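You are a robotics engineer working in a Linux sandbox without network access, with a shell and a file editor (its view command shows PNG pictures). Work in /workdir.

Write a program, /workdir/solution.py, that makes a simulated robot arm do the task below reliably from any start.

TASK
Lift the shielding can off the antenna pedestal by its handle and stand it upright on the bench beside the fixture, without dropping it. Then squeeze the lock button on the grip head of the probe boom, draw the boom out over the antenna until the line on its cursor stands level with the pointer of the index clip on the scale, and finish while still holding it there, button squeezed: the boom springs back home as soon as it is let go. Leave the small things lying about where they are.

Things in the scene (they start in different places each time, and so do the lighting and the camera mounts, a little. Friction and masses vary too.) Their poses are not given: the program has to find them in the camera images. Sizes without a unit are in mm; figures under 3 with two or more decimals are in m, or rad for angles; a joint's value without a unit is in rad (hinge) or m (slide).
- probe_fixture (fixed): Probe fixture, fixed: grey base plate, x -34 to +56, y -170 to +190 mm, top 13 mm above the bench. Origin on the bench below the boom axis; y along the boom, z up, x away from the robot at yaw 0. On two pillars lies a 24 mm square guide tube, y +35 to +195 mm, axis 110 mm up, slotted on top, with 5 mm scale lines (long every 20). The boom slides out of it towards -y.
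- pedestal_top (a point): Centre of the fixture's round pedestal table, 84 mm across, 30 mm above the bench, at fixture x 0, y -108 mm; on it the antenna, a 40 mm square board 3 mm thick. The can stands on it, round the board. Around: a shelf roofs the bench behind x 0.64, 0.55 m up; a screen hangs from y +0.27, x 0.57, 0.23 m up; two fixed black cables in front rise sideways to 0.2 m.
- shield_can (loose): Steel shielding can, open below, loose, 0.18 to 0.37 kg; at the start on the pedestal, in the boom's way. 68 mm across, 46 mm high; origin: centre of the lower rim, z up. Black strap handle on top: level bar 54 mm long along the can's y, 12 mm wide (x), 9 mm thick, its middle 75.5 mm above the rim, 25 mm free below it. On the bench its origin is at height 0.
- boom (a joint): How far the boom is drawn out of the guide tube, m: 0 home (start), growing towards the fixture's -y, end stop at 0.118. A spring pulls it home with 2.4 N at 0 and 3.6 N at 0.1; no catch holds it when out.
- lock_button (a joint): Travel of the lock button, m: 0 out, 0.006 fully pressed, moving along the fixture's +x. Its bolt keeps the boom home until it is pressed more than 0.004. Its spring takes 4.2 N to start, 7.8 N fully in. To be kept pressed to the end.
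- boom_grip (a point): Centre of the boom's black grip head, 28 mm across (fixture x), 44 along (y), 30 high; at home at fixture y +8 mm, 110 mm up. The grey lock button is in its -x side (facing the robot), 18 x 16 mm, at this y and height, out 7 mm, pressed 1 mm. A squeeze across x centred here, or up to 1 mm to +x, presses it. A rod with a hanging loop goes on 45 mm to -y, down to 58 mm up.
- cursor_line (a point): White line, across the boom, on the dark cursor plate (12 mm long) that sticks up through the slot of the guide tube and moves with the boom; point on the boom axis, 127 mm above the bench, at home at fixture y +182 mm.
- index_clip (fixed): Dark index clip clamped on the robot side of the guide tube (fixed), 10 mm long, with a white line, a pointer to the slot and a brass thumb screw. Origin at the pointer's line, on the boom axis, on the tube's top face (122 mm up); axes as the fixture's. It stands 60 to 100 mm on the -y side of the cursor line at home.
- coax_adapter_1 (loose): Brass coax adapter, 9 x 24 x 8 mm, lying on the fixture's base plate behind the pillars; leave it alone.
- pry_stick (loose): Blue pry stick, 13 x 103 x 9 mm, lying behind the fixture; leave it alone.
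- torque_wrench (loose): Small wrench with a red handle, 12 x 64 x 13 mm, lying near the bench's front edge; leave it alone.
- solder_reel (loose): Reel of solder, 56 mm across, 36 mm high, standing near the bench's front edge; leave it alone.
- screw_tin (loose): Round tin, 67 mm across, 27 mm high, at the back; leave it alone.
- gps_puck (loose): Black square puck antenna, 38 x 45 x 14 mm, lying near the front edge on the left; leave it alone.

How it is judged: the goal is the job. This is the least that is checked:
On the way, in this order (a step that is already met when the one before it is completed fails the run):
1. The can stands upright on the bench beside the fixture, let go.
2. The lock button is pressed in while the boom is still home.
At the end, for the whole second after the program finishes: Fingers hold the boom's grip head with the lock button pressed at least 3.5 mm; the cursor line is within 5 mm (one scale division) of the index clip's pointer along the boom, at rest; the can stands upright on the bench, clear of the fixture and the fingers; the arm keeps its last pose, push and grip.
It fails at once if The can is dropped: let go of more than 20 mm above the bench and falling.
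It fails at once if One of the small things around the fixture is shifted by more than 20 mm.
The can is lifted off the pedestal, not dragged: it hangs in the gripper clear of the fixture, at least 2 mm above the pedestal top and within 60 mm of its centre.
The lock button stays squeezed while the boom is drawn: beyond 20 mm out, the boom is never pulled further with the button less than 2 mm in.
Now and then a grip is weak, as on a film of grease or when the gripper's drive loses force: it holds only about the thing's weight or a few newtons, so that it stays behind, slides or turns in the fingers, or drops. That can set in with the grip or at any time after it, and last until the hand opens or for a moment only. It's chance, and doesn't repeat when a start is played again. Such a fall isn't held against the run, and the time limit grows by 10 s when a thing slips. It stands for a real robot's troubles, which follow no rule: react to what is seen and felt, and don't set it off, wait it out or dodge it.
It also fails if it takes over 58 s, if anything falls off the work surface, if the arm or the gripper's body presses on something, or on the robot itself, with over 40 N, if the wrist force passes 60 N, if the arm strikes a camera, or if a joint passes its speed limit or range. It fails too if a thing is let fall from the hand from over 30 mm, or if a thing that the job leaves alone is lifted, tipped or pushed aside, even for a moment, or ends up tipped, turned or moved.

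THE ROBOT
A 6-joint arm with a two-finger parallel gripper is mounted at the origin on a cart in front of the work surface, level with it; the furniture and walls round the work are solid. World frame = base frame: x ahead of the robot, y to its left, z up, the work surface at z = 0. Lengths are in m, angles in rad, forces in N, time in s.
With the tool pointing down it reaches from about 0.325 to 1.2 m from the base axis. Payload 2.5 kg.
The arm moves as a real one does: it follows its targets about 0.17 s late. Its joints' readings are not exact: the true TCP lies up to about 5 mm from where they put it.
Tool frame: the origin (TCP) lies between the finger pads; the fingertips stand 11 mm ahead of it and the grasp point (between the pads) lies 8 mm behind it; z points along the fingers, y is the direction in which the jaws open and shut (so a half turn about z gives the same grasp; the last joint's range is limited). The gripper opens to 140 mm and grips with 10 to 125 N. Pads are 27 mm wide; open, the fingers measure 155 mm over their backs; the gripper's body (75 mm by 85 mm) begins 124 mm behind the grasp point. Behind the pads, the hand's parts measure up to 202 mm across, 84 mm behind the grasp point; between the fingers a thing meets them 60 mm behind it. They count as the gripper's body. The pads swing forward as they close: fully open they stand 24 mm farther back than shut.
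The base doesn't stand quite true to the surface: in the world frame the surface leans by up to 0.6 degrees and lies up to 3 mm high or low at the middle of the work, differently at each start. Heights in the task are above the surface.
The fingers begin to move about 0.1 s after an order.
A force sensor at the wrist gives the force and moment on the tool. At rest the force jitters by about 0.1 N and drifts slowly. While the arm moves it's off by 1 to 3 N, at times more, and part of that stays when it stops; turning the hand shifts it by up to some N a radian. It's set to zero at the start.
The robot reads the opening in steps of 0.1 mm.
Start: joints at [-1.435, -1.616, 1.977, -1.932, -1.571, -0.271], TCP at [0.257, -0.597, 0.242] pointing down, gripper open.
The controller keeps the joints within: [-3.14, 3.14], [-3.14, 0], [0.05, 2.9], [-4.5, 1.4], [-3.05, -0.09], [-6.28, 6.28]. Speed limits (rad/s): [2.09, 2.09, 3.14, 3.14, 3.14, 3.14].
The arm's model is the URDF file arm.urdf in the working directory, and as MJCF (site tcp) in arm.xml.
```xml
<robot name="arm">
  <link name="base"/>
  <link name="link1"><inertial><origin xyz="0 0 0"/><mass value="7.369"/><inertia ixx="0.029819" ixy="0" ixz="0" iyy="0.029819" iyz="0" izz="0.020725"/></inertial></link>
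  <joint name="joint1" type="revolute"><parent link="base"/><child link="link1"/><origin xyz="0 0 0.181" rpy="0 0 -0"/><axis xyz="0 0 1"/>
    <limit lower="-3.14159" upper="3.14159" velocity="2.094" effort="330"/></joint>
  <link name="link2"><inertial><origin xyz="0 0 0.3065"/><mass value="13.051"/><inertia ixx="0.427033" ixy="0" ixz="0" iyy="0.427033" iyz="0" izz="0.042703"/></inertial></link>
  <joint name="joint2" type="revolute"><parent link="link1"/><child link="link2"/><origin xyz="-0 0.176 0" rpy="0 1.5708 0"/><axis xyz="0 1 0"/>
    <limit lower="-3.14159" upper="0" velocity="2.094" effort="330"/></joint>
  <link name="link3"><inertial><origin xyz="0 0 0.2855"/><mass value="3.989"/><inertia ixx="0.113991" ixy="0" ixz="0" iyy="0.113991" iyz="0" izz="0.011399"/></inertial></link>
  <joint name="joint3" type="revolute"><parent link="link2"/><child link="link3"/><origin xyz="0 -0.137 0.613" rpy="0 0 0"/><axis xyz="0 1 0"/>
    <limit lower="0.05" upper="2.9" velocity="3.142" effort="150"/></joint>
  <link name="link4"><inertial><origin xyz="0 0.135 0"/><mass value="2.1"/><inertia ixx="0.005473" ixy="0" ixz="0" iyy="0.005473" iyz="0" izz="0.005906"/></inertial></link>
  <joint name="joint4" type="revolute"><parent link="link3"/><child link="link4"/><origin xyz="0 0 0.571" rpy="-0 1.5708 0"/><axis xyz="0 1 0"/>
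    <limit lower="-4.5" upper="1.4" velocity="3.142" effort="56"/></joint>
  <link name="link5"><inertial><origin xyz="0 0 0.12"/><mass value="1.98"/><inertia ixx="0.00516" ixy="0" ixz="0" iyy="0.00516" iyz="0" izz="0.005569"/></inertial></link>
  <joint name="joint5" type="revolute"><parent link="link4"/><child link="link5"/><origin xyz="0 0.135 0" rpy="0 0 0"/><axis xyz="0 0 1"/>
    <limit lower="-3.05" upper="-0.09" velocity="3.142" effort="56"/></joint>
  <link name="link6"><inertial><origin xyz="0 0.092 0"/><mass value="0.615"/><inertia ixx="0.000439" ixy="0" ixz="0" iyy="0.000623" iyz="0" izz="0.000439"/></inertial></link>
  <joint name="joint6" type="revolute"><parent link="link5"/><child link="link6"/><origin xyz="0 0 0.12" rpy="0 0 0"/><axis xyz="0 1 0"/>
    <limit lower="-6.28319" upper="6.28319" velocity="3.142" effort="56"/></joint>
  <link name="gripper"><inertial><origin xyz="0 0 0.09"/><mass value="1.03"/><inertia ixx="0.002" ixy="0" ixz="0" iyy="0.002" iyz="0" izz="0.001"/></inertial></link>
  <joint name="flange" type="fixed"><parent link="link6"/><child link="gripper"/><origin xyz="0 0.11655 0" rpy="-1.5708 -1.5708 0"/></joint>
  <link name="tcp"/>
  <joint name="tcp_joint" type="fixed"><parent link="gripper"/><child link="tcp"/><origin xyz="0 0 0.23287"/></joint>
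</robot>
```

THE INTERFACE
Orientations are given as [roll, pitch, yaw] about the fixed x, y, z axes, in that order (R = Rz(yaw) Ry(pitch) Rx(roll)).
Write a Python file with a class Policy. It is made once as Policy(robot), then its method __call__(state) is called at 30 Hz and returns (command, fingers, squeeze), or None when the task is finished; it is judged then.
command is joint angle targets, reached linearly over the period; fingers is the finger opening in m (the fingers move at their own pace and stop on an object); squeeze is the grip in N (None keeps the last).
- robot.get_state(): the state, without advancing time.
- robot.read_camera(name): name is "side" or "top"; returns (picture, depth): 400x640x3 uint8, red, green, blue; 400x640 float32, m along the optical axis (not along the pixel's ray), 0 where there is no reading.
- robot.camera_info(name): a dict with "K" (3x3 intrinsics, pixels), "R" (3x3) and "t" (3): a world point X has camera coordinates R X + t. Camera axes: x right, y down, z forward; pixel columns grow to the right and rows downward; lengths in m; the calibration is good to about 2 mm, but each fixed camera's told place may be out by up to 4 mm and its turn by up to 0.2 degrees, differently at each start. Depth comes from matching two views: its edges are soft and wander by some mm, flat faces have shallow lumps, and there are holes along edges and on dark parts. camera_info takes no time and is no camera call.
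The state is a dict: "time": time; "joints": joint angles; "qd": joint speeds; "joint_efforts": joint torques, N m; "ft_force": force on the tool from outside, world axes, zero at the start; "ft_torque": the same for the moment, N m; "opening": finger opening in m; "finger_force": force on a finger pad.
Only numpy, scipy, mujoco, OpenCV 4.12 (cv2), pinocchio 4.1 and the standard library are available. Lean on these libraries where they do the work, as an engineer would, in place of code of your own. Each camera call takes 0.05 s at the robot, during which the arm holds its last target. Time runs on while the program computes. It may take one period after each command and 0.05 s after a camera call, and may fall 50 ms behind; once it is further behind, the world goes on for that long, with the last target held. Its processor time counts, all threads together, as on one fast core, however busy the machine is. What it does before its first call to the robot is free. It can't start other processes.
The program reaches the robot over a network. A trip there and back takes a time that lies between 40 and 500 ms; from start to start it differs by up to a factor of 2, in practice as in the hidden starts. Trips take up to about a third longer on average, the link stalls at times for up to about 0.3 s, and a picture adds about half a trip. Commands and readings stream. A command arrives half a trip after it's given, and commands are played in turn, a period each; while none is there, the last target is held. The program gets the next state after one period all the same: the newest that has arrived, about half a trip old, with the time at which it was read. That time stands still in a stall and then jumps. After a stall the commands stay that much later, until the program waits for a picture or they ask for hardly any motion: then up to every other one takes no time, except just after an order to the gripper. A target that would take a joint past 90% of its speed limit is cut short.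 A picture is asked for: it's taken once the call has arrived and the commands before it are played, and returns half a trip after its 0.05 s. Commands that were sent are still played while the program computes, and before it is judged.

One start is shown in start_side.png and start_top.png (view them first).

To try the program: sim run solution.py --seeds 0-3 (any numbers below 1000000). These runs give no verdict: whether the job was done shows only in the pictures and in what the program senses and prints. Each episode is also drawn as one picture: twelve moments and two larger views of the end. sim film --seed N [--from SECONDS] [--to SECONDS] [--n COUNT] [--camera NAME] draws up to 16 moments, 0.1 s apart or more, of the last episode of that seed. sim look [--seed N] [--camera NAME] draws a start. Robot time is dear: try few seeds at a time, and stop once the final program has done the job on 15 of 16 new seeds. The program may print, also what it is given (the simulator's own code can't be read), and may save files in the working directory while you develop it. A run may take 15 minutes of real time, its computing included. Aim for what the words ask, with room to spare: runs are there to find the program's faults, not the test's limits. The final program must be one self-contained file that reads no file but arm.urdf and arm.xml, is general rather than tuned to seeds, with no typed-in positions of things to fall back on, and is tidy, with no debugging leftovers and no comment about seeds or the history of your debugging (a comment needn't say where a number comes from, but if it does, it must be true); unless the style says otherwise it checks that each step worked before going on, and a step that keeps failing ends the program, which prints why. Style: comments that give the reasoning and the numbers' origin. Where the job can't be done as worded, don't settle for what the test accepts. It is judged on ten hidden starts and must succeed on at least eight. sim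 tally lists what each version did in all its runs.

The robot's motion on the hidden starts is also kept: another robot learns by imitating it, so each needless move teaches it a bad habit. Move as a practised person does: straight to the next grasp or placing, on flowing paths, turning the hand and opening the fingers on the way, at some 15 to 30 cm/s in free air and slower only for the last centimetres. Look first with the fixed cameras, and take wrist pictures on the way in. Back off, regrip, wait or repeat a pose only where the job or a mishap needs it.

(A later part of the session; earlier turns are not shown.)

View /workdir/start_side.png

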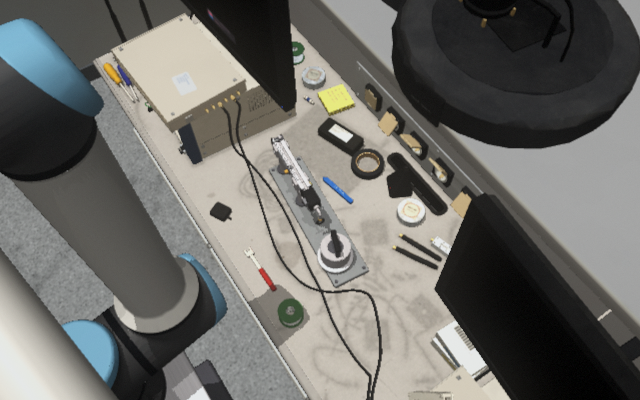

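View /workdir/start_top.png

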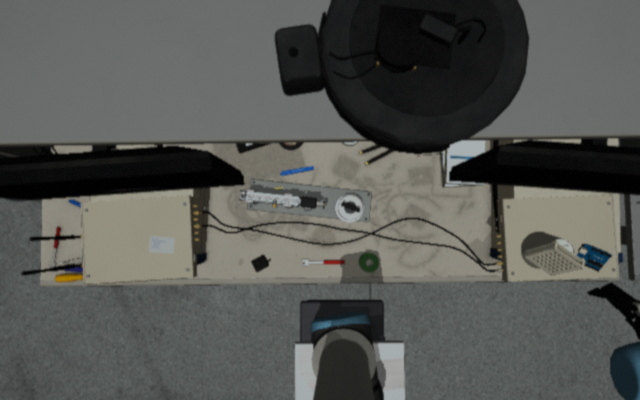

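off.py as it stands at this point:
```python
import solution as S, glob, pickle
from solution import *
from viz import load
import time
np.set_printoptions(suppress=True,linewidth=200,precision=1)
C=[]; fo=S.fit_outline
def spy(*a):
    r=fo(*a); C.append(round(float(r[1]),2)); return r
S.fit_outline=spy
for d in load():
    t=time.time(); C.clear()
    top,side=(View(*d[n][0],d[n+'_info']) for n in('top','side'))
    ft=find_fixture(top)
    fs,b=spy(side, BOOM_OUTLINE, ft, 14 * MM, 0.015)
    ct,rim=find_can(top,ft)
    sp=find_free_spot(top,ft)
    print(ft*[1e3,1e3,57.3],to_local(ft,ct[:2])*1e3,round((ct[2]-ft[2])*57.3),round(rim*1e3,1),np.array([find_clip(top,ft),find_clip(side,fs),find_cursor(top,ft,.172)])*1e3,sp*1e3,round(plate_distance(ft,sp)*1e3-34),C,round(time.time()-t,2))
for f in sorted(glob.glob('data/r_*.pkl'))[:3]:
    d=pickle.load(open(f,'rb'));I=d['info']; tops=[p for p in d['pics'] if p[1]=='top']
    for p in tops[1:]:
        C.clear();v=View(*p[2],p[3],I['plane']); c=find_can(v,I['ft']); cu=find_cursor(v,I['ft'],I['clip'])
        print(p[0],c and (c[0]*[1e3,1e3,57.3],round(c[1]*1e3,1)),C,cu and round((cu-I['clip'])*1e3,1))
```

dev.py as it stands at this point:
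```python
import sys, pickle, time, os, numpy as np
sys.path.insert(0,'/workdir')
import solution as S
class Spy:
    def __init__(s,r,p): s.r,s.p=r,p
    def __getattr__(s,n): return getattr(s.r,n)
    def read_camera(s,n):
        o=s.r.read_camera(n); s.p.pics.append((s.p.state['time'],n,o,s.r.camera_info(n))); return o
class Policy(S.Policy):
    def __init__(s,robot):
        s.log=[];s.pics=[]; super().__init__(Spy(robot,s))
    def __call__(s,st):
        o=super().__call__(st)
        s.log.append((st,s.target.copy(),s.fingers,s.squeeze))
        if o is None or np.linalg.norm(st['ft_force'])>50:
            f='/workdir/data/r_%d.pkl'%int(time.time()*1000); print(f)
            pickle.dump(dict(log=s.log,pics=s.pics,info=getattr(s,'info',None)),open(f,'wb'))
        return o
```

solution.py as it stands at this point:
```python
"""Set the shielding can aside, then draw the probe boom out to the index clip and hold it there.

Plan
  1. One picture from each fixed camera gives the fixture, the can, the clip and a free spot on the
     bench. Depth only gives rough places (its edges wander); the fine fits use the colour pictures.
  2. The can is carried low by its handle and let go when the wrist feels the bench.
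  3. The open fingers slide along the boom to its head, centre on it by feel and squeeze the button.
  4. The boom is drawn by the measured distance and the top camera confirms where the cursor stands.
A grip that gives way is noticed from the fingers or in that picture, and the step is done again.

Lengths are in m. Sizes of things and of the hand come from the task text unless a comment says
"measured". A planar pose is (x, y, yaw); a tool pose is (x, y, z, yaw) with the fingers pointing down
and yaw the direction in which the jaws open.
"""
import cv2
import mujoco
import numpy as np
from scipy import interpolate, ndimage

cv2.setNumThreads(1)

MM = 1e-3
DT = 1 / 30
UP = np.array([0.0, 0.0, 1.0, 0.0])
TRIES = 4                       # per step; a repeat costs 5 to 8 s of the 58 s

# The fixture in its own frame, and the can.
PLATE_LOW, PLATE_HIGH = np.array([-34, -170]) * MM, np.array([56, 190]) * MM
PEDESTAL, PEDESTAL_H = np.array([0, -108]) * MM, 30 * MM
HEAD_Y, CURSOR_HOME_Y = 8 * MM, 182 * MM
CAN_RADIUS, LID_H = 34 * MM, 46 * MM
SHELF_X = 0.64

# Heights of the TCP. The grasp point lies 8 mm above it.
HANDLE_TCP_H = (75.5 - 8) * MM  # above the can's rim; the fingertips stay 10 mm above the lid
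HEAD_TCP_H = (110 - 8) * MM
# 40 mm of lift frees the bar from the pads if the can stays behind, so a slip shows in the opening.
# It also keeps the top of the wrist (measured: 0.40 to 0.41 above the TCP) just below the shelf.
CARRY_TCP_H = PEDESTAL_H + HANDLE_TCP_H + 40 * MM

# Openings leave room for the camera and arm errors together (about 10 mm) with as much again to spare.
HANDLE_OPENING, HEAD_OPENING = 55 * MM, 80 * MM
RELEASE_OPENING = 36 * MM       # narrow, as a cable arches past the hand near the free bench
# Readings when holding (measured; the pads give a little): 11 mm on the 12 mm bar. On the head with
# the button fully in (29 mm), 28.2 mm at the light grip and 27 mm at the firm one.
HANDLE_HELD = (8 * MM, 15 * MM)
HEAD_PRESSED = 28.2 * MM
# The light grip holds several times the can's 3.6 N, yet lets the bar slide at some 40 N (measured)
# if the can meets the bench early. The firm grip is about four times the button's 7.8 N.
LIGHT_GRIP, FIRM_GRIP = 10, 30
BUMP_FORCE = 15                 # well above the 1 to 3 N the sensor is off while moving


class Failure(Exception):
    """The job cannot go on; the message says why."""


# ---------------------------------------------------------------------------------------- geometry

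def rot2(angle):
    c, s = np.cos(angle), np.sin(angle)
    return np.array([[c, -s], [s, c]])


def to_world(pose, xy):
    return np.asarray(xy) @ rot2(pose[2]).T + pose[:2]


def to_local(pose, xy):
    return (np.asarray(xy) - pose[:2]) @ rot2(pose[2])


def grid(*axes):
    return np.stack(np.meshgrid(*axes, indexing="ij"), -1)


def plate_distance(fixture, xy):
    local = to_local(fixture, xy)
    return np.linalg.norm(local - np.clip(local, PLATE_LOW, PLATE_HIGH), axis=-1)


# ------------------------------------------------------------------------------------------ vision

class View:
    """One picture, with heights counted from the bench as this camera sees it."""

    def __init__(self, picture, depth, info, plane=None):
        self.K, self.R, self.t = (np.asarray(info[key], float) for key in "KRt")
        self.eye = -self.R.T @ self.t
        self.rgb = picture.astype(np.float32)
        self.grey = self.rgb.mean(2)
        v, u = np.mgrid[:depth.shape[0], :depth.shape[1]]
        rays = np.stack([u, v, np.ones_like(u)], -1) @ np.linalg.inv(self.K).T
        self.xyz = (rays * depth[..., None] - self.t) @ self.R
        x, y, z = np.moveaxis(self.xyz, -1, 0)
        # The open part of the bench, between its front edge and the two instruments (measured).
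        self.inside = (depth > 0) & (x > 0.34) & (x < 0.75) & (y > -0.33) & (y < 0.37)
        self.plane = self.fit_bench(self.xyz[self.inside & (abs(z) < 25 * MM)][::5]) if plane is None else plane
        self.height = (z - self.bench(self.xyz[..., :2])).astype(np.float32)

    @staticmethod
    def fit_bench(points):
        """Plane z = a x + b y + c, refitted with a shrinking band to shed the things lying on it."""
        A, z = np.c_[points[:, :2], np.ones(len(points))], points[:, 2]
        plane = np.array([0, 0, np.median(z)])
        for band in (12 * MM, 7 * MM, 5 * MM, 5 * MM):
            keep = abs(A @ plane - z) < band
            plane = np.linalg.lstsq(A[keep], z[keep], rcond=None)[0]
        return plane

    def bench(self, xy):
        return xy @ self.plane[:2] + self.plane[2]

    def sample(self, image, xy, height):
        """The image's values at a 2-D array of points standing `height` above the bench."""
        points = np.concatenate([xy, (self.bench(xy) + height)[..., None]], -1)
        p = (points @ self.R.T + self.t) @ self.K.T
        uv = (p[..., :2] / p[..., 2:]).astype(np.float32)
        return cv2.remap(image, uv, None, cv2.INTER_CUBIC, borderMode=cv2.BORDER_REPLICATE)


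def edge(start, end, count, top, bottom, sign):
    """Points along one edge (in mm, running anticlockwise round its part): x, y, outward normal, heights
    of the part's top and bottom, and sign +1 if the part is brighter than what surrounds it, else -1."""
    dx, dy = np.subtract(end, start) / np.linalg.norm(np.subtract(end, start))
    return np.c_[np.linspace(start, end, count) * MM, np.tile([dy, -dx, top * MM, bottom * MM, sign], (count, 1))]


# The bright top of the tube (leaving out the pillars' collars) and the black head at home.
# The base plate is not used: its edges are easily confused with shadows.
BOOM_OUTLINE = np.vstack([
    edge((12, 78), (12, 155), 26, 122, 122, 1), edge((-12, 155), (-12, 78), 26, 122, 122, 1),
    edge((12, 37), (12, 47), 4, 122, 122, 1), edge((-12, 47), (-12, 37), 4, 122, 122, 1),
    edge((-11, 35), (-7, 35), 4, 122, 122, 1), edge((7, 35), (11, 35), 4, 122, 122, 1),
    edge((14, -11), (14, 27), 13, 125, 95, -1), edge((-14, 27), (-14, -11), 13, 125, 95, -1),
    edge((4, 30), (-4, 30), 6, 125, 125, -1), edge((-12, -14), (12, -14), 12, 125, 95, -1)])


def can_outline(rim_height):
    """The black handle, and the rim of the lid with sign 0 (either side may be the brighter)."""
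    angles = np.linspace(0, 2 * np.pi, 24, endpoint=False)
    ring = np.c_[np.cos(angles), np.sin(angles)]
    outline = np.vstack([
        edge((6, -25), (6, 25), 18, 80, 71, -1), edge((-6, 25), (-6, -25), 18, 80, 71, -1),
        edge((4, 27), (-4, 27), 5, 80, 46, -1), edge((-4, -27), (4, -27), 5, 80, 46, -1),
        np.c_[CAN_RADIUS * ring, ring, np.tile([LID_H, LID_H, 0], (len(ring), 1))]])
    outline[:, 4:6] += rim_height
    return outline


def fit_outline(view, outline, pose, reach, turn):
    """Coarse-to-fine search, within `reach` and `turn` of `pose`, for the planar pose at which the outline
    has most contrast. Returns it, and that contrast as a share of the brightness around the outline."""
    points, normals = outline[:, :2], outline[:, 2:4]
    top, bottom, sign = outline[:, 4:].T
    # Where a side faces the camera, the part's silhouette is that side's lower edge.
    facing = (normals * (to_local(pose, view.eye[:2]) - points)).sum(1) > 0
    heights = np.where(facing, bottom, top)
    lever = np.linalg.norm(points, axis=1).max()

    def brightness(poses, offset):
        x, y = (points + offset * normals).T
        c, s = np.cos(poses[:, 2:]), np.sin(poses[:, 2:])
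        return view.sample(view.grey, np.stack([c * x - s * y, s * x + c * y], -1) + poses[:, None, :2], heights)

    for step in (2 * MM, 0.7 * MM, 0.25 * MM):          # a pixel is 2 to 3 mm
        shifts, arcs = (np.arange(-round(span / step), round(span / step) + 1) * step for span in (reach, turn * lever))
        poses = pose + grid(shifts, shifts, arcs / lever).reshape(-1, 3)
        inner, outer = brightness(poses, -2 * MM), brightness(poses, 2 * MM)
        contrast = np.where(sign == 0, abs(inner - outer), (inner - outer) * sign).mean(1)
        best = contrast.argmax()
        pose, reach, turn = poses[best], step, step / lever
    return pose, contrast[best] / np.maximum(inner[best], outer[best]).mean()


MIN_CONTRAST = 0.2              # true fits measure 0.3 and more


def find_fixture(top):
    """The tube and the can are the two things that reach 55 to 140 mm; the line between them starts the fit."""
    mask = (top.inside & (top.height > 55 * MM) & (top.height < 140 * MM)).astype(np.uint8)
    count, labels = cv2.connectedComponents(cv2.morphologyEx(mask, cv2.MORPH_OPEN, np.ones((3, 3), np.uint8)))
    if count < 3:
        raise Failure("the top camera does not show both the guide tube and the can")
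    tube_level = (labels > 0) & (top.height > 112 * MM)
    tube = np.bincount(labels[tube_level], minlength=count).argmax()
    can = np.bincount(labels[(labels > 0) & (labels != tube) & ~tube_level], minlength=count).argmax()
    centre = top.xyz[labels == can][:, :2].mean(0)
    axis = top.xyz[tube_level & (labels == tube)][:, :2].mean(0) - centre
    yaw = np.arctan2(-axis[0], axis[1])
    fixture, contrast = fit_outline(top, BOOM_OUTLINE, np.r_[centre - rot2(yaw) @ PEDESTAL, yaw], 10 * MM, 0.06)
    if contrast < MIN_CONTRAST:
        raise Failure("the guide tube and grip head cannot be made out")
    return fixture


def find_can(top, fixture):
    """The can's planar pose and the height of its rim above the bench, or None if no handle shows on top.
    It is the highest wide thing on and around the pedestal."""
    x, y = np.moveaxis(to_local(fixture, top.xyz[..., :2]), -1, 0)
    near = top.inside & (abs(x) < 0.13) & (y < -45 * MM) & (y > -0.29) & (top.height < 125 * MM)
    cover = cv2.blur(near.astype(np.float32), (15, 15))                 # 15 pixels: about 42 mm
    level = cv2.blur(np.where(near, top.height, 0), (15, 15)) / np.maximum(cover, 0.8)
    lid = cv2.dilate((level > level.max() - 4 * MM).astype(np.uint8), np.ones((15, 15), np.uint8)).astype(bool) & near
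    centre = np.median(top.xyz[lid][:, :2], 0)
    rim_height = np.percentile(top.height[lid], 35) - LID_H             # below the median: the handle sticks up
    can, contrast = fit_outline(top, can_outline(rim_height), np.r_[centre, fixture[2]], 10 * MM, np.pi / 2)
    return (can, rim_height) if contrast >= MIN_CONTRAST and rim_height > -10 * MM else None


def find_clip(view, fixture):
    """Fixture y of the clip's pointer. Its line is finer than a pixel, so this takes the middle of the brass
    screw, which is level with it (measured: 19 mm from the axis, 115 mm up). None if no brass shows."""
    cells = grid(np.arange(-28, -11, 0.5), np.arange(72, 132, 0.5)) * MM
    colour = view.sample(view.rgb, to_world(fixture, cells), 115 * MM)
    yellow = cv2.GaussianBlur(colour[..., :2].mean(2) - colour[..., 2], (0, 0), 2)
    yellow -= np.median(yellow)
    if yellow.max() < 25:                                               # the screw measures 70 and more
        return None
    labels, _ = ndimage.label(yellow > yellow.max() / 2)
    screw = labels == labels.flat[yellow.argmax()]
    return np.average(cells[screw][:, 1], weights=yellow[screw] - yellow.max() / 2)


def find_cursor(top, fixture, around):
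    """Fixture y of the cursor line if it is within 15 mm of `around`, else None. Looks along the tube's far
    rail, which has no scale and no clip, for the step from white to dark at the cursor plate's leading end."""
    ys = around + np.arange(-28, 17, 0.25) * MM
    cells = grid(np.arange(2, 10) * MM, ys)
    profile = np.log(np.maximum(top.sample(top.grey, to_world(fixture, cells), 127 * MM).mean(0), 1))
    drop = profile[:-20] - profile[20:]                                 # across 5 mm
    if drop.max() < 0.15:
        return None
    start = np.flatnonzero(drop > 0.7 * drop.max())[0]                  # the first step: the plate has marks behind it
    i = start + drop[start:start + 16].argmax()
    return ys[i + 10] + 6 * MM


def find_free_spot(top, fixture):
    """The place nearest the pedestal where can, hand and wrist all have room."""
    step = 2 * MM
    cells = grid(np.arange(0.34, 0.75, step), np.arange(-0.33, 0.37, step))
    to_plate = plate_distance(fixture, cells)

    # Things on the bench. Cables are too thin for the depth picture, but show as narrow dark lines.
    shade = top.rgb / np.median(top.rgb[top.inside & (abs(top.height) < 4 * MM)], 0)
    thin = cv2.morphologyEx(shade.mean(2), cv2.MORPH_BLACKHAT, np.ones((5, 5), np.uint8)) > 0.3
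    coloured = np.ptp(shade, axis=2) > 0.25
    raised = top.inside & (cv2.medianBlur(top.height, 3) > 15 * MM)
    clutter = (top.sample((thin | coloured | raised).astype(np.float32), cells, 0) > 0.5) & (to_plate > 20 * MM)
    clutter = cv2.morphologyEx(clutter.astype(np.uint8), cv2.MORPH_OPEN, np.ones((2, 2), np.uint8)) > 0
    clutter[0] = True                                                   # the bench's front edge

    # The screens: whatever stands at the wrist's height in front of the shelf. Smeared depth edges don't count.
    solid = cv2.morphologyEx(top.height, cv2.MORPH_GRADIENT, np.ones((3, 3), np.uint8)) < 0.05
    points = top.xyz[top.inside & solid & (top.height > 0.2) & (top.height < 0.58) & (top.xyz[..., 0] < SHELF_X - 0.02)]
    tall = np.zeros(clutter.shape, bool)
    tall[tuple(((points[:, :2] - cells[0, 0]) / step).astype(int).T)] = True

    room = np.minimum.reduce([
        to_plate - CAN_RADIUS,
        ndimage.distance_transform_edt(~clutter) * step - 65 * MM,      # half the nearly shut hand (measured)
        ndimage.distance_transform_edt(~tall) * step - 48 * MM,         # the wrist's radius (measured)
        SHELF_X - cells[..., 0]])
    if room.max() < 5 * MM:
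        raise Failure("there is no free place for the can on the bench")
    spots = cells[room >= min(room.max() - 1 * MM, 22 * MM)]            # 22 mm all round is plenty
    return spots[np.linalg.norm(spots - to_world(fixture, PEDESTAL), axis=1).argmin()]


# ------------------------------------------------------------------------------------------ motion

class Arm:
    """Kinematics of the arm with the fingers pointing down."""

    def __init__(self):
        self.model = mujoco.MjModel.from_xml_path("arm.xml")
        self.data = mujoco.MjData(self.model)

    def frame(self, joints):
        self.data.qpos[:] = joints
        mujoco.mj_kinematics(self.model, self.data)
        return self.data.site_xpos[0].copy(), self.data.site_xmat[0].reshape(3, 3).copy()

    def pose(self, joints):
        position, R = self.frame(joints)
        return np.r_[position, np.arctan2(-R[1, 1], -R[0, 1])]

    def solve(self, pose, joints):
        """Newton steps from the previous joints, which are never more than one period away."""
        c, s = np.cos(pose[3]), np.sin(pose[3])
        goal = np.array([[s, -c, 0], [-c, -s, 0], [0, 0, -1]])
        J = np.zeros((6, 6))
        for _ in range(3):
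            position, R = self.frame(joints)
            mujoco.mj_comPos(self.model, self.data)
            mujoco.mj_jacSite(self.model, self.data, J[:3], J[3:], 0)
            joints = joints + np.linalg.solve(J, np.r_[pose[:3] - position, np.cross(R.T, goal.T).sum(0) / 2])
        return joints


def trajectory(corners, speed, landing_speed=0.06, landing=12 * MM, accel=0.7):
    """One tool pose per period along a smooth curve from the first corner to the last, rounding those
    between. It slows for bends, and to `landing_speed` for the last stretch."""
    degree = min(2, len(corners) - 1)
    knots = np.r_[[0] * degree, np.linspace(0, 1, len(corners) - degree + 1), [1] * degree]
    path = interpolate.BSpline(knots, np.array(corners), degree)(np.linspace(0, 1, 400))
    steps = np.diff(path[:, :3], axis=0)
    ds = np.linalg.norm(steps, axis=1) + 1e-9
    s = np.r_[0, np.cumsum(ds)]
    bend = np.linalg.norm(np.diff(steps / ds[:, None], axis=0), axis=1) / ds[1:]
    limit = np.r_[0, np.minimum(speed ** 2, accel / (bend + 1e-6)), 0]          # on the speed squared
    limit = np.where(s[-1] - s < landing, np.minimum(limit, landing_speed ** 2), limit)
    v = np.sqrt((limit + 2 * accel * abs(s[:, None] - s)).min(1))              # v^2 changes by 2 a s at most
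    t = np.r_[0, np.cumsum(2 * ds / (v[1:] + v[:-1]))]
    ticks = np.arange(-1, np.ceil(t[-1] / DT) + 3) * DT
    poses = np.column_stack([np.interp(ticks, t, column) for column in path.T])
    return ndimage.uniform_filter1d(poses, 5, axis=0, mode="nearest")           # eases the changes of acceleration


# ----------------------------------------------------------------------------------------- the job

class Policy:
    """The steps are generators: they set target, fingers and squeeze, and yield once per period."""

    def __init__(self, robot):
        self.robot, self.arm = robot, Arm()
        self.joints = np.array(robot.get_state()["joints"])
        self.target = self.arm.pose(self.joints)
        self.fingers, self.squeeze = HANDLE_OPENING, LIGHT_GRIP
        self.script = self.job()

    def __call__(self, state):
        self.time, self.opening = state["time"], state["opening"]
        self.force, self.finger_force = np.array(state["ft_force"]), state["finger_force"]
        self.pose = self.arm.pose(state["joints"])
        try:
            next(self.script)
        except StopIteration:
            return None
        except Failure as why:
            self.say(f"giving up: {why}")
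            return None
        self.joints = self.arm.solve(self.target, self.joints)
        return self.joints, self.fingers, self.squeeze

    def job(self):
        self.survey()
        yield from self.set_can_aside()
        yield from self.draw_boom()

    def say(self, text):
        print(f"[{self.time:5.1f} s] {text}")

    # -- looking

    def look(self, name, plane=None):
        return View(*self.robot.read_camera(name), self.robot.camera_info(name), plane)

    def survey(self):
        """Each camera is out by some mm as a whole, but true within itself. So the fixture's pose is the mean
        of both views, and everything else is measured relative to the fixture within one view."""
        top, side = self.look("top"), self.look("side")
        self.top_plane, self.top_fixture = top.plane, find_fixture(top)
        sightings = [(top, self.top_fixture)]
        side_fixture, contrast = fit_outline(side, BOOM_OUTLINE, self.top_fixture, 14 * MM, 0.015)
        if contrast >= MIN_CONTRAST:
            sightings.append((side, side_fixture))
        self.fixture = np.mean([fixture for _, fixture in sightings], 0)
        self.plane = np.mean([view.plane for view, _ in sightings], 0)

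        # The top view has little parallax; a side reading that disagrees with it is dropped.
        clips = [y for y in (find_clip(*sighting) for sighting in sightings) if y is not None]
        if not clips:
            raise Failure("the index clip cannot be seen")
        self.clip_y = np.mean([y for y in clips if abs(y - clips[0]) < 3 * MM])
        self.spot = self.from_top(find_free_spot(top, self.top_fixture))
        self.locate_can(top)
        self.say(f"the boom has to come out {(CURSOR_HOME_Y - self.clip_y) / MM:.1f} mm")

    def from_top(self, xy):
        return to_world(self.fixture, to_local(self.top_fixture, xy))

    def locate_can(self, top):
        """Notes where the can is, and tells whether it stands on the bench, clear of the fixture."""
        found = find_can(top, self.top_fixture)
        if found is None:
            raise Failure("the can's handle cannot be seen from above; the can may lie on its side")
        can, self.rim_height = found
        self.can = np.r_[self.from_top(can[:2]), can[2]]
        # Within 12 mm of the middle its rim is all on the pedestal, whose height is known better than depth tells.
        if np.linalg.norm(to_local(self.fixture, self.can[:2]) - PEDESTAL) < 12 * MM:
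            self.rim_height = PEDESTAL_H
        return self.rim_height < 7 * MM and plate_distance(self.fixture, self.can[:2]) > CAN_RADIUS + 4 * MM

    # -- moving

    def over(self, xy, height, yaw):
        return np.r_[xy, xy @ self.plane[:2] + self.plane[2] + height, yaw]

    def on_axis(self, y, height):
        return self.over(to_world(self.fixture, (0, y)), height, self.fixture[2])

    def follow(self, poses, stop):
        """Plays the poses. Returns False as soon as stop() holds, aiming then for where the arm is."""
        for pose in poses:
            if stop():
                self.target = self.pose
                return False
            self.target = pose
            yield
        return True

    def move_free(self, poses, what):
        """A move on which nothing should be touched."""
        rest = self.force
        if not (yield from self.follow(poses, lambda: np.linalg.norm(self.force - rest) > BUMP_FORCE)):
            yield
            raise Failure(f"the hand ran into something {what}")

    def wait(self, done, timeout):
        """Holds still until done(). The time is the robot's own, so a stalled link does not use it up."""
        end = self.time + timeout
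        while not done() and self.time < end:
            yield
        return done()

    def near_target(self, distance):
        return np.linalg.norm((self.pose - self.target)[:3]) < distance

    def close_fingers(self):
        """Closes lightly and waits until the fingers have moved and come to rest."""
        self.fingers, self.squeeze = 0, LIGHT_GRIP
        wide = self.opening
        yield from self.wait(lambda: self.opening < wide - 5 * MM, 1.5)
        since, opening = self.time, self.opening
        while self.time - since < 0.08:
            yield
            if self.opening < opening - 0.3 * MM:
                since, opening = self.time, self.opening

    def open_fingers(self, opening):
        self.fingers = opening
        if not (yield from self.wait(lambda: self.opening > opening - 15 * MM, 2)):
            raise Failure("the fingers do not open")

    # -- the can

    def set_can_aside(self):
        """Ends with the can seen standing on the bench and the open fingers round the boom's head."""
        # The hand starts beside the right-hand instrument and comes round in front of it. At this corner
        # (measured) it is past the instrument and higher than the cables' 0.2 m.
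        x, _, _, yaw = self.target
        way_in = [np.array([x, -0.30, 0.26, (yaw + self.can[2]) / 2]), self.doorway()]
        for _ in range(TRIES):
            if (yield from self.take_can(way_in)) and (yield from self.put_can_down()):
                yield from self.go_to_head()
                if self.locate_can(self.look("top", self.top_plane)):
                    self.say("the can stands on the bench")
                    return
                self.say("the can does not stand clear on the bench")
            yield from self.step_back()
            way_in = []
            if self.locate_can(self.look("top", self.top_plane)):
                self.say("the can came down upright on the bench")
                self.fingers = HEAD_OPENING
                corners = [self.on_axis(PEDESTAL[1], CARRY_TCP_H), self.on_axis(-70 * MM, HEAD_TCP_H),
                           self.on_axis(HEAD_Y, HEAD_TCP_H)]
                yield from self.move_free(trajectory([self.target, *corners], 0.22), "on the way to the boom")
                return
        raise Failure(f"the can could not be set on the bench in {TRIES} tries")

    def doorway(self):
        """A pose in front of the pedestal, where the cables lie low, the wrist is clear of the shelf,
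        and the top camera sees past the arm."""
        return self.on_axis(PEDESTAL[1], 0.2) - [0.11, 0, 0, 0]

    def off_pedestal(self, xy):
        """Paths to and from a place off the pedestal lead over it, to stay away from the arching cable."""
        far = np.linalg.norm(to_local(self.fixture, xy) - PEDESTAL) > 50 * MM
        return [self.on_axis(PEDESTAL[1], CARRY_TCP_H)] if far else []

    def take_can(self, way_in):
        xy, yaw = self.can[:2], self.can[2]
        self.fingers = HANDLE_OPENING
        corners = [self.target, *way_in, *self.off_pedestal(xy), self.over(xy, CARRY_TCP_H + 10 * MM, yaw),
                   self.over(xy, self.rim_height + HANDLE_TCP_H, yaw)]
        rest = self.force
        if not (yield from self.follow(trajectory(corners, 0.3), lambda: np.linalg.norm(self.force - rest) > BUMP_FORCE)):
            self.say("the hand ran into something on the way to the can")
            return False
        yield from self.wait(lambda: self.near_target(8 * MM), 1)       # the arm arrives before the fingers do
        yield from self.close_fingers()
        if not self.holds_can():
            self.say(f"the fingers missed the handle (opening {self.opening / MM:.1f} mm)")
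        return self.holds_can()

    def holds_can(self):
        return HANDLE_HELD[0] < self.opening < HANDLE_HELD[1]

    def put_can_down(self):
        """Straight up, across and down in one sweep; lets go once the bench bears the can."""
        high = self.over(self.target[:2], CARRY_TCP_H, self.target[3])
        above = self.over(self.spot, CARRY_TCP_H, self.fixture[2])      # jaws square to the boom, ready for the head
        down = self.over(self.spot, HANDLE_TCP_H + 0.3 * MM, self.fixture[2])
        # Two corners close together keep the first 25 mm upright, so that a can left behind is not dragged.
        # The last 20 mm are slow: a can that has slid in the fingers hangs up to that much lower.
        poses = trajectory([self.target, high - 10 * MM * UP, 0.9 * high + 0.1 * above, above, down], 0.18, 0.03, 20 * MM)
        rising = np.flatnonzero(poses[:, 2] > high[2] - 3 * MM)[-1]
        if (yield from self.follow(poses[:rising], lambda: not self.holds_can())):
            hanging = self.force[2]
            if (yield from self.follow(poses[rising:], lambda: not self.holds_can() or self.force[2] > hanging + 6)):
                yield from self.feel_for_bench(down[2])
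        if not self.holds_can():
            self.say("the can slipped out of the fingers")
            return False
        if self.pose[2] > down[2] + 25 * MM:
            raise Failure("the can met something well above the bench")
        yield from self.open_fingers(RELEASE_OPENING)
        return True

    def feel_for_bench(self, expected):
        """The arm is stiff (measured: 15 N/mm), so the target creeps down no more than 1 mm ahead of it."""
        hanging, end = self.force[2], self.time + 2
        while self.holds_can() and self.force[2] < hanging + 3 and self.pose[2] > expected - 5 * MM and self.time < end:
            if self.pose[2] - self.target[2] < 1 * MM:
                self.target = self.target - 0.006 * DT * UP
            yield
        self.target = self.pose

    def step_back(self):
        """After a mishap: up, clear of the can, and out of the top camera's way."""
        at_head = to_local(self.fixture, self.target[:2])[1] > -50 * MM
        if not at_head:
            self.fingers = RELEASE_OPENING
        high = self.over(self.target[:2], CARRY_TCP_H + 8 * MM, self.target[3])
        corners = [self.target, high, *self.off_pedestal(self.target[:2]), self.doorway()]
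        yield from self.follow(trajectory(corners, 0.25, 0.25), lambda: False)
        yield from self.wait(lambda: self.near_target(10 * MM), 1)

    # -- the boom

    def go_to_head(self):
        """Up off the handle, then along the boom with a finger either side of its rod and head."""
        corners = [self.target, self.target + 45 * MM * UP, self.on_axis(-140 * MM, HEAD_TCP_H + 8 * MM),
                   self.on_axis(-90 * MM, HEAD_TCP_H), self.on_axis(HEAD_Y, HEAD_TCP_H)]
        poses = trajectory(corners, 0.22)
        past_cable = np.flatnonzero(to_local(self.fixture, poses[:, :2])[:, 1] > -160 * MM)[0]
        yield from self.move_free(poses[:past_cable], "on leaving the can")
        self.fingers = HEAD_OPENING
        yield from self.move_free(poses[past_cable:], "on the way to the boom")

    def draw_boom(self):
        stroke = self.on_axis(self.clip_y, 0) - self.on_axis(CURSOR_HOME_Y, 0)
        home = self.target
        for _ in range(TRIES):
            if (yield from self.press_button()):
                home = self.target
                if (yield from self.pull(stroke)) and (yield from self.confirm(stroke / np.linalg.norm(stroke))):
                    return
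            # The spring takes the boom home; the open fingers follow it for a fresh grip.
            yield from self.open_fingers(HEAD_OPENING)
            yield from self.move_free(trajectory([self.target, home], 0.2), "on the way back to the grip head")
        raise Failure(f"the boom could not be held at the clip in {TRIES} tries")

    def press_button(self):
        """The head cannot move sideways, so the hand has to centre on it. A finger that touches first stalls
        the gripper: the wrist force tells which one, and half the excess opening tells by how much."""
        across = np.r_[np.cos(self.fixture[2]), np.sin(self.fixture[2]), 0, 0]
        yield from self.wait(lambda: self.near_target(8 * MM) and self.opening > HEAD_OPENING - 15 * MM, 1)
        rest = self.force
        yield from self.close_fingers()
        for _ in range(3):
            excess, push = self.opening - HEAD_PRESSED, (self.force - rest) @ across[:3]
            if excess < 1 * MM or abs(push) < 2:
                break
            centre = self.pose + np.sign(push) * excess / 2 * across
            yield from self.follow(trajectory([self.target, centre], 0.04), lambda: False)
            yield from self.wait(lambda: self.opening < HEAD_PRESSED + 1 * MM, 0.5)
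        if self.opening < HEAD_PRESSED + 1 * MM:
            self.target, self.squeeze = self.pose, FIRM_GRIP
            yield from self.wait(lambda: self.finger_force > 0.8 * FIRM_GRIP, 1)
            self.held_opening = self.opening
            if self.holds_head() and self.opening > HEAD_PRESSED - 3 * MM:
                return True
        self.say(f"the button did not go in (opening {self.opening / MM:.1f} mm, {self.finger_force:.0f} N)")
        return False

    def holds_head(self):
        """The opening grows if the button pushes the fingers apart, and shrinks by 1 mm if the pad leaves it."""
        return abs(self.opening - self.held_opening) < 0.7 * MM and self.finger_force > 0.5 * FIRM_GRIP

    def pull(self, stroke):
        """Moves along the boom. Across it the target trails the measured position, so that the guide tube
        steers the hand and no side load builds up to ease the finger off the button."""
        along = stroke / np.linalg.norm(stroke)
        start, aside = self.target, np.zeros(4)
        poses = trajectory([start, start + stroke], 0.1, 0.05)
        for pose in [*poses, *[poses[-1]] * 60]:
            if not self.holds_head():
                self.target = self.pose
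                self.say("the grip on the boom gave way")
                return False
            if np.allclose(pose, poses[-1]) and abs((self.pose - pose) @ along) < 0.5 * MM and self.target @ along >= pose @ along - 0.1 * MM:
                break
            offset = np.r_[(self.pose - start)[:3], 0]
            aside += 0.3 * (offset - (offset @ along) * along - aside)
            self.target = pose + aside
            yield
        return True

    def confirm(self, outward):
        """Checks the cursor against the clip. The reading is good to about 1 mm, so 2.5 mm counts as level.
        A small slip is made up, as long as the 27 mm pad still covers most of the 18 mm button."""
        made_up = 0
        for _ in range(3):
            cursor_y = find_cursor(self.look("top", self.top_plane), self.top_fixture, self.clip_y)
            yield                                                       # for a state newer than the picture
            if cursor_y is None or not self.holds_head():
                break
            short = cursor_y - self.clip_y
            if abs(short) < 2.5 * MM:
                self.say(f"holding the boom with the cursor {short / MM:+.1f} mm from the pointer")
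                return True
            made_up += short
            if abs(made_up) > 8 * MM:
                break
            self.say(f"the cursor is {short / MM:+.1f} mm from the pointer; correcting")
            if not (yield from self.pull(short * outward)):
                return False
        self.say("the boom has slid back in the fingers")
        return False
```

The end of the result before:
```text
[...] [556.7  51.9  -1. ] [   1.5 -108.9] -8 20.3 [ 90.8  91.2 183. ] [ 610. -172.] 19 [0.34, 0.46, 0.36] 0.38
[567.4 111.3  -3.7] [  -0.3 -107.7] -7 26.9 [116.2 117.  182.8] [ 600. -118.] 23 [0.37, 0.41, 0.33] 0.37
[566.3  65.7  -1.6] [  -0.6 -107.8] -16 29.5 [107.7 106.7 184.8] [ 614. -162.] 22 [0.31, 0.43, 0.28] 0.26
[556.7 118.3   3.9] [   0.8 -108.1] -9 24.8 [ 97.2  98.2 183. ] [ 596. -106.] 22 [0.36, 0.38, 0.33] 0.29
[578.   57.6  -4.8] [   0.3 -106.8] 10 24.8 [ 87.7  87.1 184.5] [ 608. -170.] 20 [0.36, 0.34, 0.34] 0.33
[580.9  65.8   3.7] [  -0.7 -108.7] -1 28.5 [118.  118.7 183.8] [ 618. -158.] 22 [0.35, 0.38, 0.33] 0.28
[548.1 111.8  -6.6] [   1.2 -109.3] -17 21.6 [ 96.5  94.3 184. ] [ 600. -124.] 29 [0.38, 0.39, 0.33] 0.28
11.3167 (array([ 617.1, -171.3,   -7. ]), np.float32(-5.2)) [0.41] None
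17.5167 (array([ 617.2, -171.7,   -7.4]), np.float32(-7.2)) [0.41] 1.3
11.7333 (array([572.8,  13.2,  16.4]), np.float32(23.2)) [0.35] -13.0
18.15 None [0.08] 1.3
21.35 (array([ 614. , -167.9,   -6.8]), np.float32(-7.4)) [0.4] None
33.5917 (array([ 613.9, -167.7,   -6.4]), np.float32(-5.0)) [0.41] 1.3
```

```bash
cd /workdir; python - <<'E'
s=open('solution.py').read()
a=s.index('def find_cursor'); b=s.index('def find_free_spot')
s=s[:a]+'''def find_cursor(top, fixture, around):
    """Fixture y of the cursor line, if it shows within 25 mm of `around`, else None. Looks along the tube's far
    rail, which has no scale and no clip, for a dark band with white on both sides (a shadow's edge has only one)."""
    ys = around + np.arange(-40, 42, 0.25) * MM
    cells = grid(np.arange(2, 10) * MM, ys)
    profile = np.log(np.maximum(top.sample(top.grey, to_world(fixture, cells), 127 * MM).mean(0), 1))

    def mean(low, high):
        """For each y, the profile's mean from y + low to y + high (in mm, at 4 samples to the mm)."""
        return ndimage.shift(ndimage.uniform_filter1d(profile, 4 * (high - low) + 1), -2 * (low + high), order=0, mode="nearest")

    band = np.where(abs(ys - around) < 25 * MM, np.minimum(mean(-12, -8), mean(11, 15)) - mean(-4, 8), 0)
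    if band.max() < 0.1:
        return None
    # The plate's leading end is its cleanest feature. It lies 6 mm before the line, 4.7 mm once blurred (measured).
    step = np.where(abs(ys - ys[band.argmax()] + 4.7 * MM) < 3 * MM, mean(-3, -1) - mean(1, 3), -1)
    return ys[step.argmax()] + 4.7 * MM


'''+s[b:]
s=s.replace('''    rim_height = np.percentile(top.height[lid], 35) - LID_H             # below the median: the handle sticks up
''','''    rim_height = float(np.percentile(top.height[lid], 62)) - LID_H      # the lid's soft edge reads low, the handle high
''').replace("rim_height > -10 * MM","rim_height > -15 * MM")
s=s.replace('''        # Within 12 mm of the middle its rim is all on the pedestal, whose height is known better than depth tells.
        if np.linalg.norm(to_local(self.fixture, self.can[:2]) - PEDESTAL) < 12 * MM:
            self.rim_height = PEDESTAL_H
        return self.rim_height < 7 * MM and plate_distance(self.fixture, self.can[:2]) > CAN_RADIUS + 4 * MM
''','''        # Depth gives the height to a few mm only; the pedestal's is known, and is used if the can stands well on it.
        if np.linalg.norm(to_local(self.fixture, self.can[:2]) - PEDESTAL) < 15 * MM:
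            self.rim_height = PEDESTAL_H
        return self.rim_height < 12 * MM and plate_distance(self.fixture, self.can[:2]) > CAN_RADIUS + 4 * MM
''')
s=s.replace('''            if cursor_y is None or not self.holds_head():
                break
''','''            if not self.holds_head():
                break
            if cursor_y is None:        # after a slip of 25 mm the pad would be off the button, so the picture is at fault
                self.say("holding the boom at the measured stroke; the picture does not show the cursor clearly")
                return True
''')
s=s.replace("MIN_CONTRAST = 0.2              # true fits measure 0.3 and more","MIN_CONTRAST = 0.18             # true fits measure about 0.3 to 0.45, a can on its side under 0.1")
open('solution.py','w').write(s)
d=open('dev.py').read().replace("info=getattr(s,'info',None)","info=dict(ft=s.top_fixture,plane=s.top_plane,clip=s.clip_y,fixture=s.fixture,spot=s.spot)")
open('dev.py','w').write(d)
E
python off.py; sim run dev.py --seeds 4-7 | tee out.txt
```

```text
seed 4: stopped at 0.12 s: the program stopped with an error, or used up its computing time (0.12 s)
  peaks (forces smoothed over 0.04 s; joint_speed as a share of its limit): {'wrist_N': 0.04, 'joint_speed': 0.0}
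  printed:
    Traceback (most recent call last):
      File "/workdir/dev.py", line 13, in __call__
        o=super().__call__(st)
      File "/workdir/solution.py", line 343, in __call__
        next(self.script)
        ~~~~^^^^^^^^^^^^^
      File "/workdir/solution.py", line 353, in job
        self.survey()
        ~~~~~~~~~~~^^
      File "/workdir/solution.py", line 368, in survey
        top, side = self.look("top"), self.look("side")
                    ~~~~~~~~~^^^^^^^
      File "/workdir/solution.py", line 363, in look
        return View(*self.robot.read_camera(name), self.robot.camera_info(name), plane)
                     ~~~~~~~~~~~~~~~~~~~~~~^^^^^^
      File "/workdir/dev.py", line 8, in read_camera
        o=s.r.read_camera(n); s.p.pics.append((s.p.state['time'],n,o,s.r.camera_info(n))); return o
                                               ^^^^^^^^^
    AttributeError: 'Policy' object has no attribute 'state'
seed 5: stopped at 0.12 s: the program stopped with an error, or used up its computing time (0.12 s)
  peaks (forces smoothed over 0.04 s; joint_speed as a share of its limit): {'wrist_N': 0.01, 'joint_speed': 0.0}
  printed:
    Traceback (most recent call last):
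      File "/workdir/dev.py", line 13, in __call__
        o=super().__call__(st)
      File "/workdir/solution.py", line 343, in __call__
        next(self.script)
        ~~~~^^^^^^^^^^^^^
      File "/workdir/solution.py", line 353, in job
        self.survey()
        ~~~~~~~~~~~^^
      File "/workdir/solution.py", line 368, in survey
        top, side = self.look("top"), self.look("side")
                    ~~~~~~~~~^^^^^^^
      File "/workdir/solution.py", line 363, in look
        return View(*self.robot.read_camera(name), self.robot.camera_info(name), plane)
                     ~~~~~~~~~~~~~~~~~~~~~~^^^^^^
      File "/workdir/dev.py", line 8, in read_camera
        o=s.r.read_camera(n); s.p.pics.append((s.p.state['time'],n,o,s.r.camera_info(n))); return o
                                               ^^^^^^^^^
    AttributeError: 'Policy' object has no attribute 'state'
seed 6: stopped at 0.11 s: the program stopped with an error, or used up its computing time (0.11 s)
  peaks (forces smoothed over 0.04 s; joint_speed as a share of its limit): {'wrist_N': 0.01, 'joint_speed': 0.0}
  printed:
    Traceback (most recent call last):
      File "/workdir/dev.py", line 13, in __call__
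        o=super().__call__(st)
      File "/workdir/solution.py", line 343, in __call__
        next(self.script)
        ~~~~^^^^^^^^^^^^^
      File "/workdir/solution.py", line 353, in job
        self.survey()
        ~~~~~~~~~~~^^
      File "/workdir/solution.py", line 368, in survey
        top, side = self.look("top"), self.look("side")
                    ~~~~~~~~~^^^^^^^
      File "/workdir/solution.py", line 363, in look
        return View(*self.robot.read_camera(name), self.robot.camera_info(name), plane)
                     ~~~~~~~~~~~~~~~~~~~~~~^^^^^^
      File "/workdir/dev.py", line 8, in read_camera
        o=s.r.read_camera(n); s.p.pics.append((s.p.state['time'],n,o,s.r.camera_info(n))); return o
                                               ^^^^^^^^^
    AttributeError: 'Policy' object has no attribute 'state'
seed 7: stopped at 0.12 s: the program stopped with an error, or used up its computing time (0.12 s)
  peaks (forces smoothed over 0.04 s; joint_speed as a share of its limit): {'wrist_N': 0.02, 'joint_speed': 0.0}
  printed:
    Traceback (most recent call last):
      File "/workdir/dev.py", line 13, in __call__
        o=super().__call__(st)
      File "/workdir/solution.py", line 343, in __call__
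        next(self.script)
        ~~~~^^^^^^^^^^^^^
      File "/workdir/solution.py", line 353, in job
        self.survey()
        ~~~~~~~~~~~^^
      File "/workdir/solution.py", line 368, in survey
        top, side = self.look("top"), self.look("side")
                    ~~~~~~~~~^^^^^^^
      File "/workdir/solution.py", line 363, in look
        return View(*self.robot.read_camera(name), self.robot.camera_info(name), plane)
                     ~~~~~~~~~~~~~~~~~~~~~~^^^^^^
      File "/workdir/dev.py", line 8, in read_camera
        o=s.r.read_camera(n); s.p.pics.append((s.p.state['time'],n,o,s.r.camera_info(n))); return o
                                               ^^^^^^^^^
    AttributeError: 'Policy' object has no attribute 'state'
4 run
Traceback (most recent call last):
  File "/workdir/off.py", line 17, in <module>
    print(ft*[1e3,1e3,57.3],to_local(ft,ct[:2])*1e3,round((ct[2]-ft[2])*57.3),round(rim*1e3,1),np.array([find_clip(top,ft),find_clip(side,fs),find_cursor(top,ft,.172)])*1e3,sp*1e3,round(plate_distance(ft,sp)*1e3-34),C,round(time.time()-t,2))
                                                                                               ~~~~~~~~~~~~~~~~~~~~~~~~~~~~~~~~~~~~~~~~~~~~~~~~~~~~~~~~~~~~~~~~~~~~~~~~~^~~~
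TypeError: unsupported operand type(s) for *: 'NoneType' and 'float'
```

```bash
cd /workdir; sed -i "s/s.p.state\['time'\]/s.p.time/" dev.py; sed -i "s/,find_cursor(top,ft,.172)//" off.py; python off.py && sim run dev.py --seeds 4-7 | tee out.txt
```

```text
[569.6  61.9  -6.9] [  -0.5 -106.7] 11 32.6 [118.1 118.5] [ 614. -168.] 21 [0.39, 0.44, 0.35] 0.37
[559.   64.2  -5.6] [  -0.5 -108.2] 2 29.3 [111.6 111.4] [ 610. -166.] 23 [0.38, 0.43, 0.36] 0.32
[561.9 121.1   6.3] [  -1.2 -107.8] 9 30.2 [98.2 98.7] [ 592. -104.] 23 [0.41, 0.42, 0.35] 0.31
[549.3  56.1   1. ] [   0.6 -108.9] -3 31.4 [98.4 98.9] [ 606. -168.] 21 [0.36, 0.41, 0.3] 0.26
[572.7  82.4  -6.1] [   0. -108.] 14 31.7 [96.7 97.1] [ 606. -150.] 24 [0.36, 0.4, 0.32] 0.23
[556.7  51.9  -1. ] [   0.8 -108.1] -8 30.0 [90.8 91.2] [ 610. -172.] 19 [0.34, 0.46, 0.36] 0.23
[567.4 111.3  -3.7] [  -0.6 -107.5] -6 32.4 [116.2 117. ] [ 600. -118.] 23 [0.37, 0.41, 0.33] 0.23
[566.3  65.7  -1.6] [  -0.8 -107.4] -16 36.7 [107.7 106.7] [ 614. -162.] 22 [0.31, 0.43, 0.28] 0.22
[556.7 118.3   3.9] [   0.2 -107.7] -9 32.7 [97.2 98.2] [ 596. -106.] 22 [0.36, 0.38, 0.33] 0.23
[578.   57.6  -4.8] [  -0.3 -106.1] 10 32.6 [87.7 87.1] [ 608. -170.] 20 [0.36, 0.34, 0.34] 0.24
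[580.9  65.8   3.7] [  -1.1 -109. ] -1 34.5 [118.  118.7] [ 618. -158.] 22 [0.35, 0.38, 0.33] 0.24
[548.1 111.8  -6.6] [   0.7 -109.1] -17 30.0 [96.5 94.3] [ 600. -124.] 29 [0.38, 0.39, 0.33] 0.23
11.3167 (array([ 616.1, -169.9,   -7. ]), 2.3) [0.41] None
17.5167 (array([ 616.4, -170.1,   -7. ]), 1.0) [0.4] 0.2
11.7333 (array([572.3,  13.7,  16.8]), 30.8) [0.34] -17.1
18.15 None [0.09] 0.2
21.35 (array([ 613.1, -166.6,   -6.4]), 1.6) [0.4] None
33.5917 (array([ 613.2, -166.1,   -7.2]), 3.2) [0.41] 0.2
seed 4: ran (13.25 s, 0.31 s of it while the program computed)
  peaks (forces smoothed over 0.04 s; joint_speed as a share of its limit): {'wrist_N': 9.87, 'joint_speed': 0.38}
  printed:
    [  0.0 s] the boom has to come out 85.1 mm
    [  9.0 s] the can stands on the bench
    [ 11.9 s] holding the boom with the cursor +0.4 mm from the pointer
    /workdir/data/r_1799223423852.pkl
seed 5: ran (20.75 s, 0.59 s of it while the program computed)
  peaks (forces smoothed over 0.04 s; joint_speed as a share of its limit): {'wrist_N': 7.62, 'joint_speed': 0.38}
  printed:
    [  0.0 s] the boom has to come out 90.9 mm
    [  5.0 s] the can slipped out of the fingers
    [  8.7 s] the can slipped out of the fingers
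    [ 16.5 s] the can stands on the bench
    [ 19.4 s] holding the boom with the cursor -0.3 mm from the pointer
    /workdir/data/r_1799223457705.pkl
seed 6: ran (13.28 s, 0.38 s of it while the program computed)
  peaks (forces smoothed over 0.04 s; joint_speed as a share of its limit): {'wrist_N': 37.51, 'joint_speed': 0.38}
  printed:
    [  0.0 s] the boom has to come out 74.7 mm
    [  8.9 s] the can stands on the bench
    [ 11.9 s] holding the boom with the cursor +1.7 mm from the pointer
    /workdir/data/r_1799223424548.pkl
seed 7: ran (13.04 s, 0.33 s of it while the program computed)
  peaks (forces smoothed over 0.04 s; joint_speed as a share of its limit): {'wrist_N': 15.14, 'joint_speed': 0.39}
  printed:
    [  0.0 s] the boom has to come out 65.4 mm
    [  9.1 s] the can stands on the bench
    [ 11.7 s] holding the boom with the cursor +0.7 mm from the pointer
    /workdir/data/r_1799223426137.pkl
seed 4 drawn, picture: /workdir/pics/film_25_4.png
seed 5 drawn, picture: /workdir/pics/film_25_5.png
seed 6 drawn, picture: /workdir/pics/film_25_6.png
seed 7 drawn, picture: /workdir/pics/film_25_7.png
4 run
```

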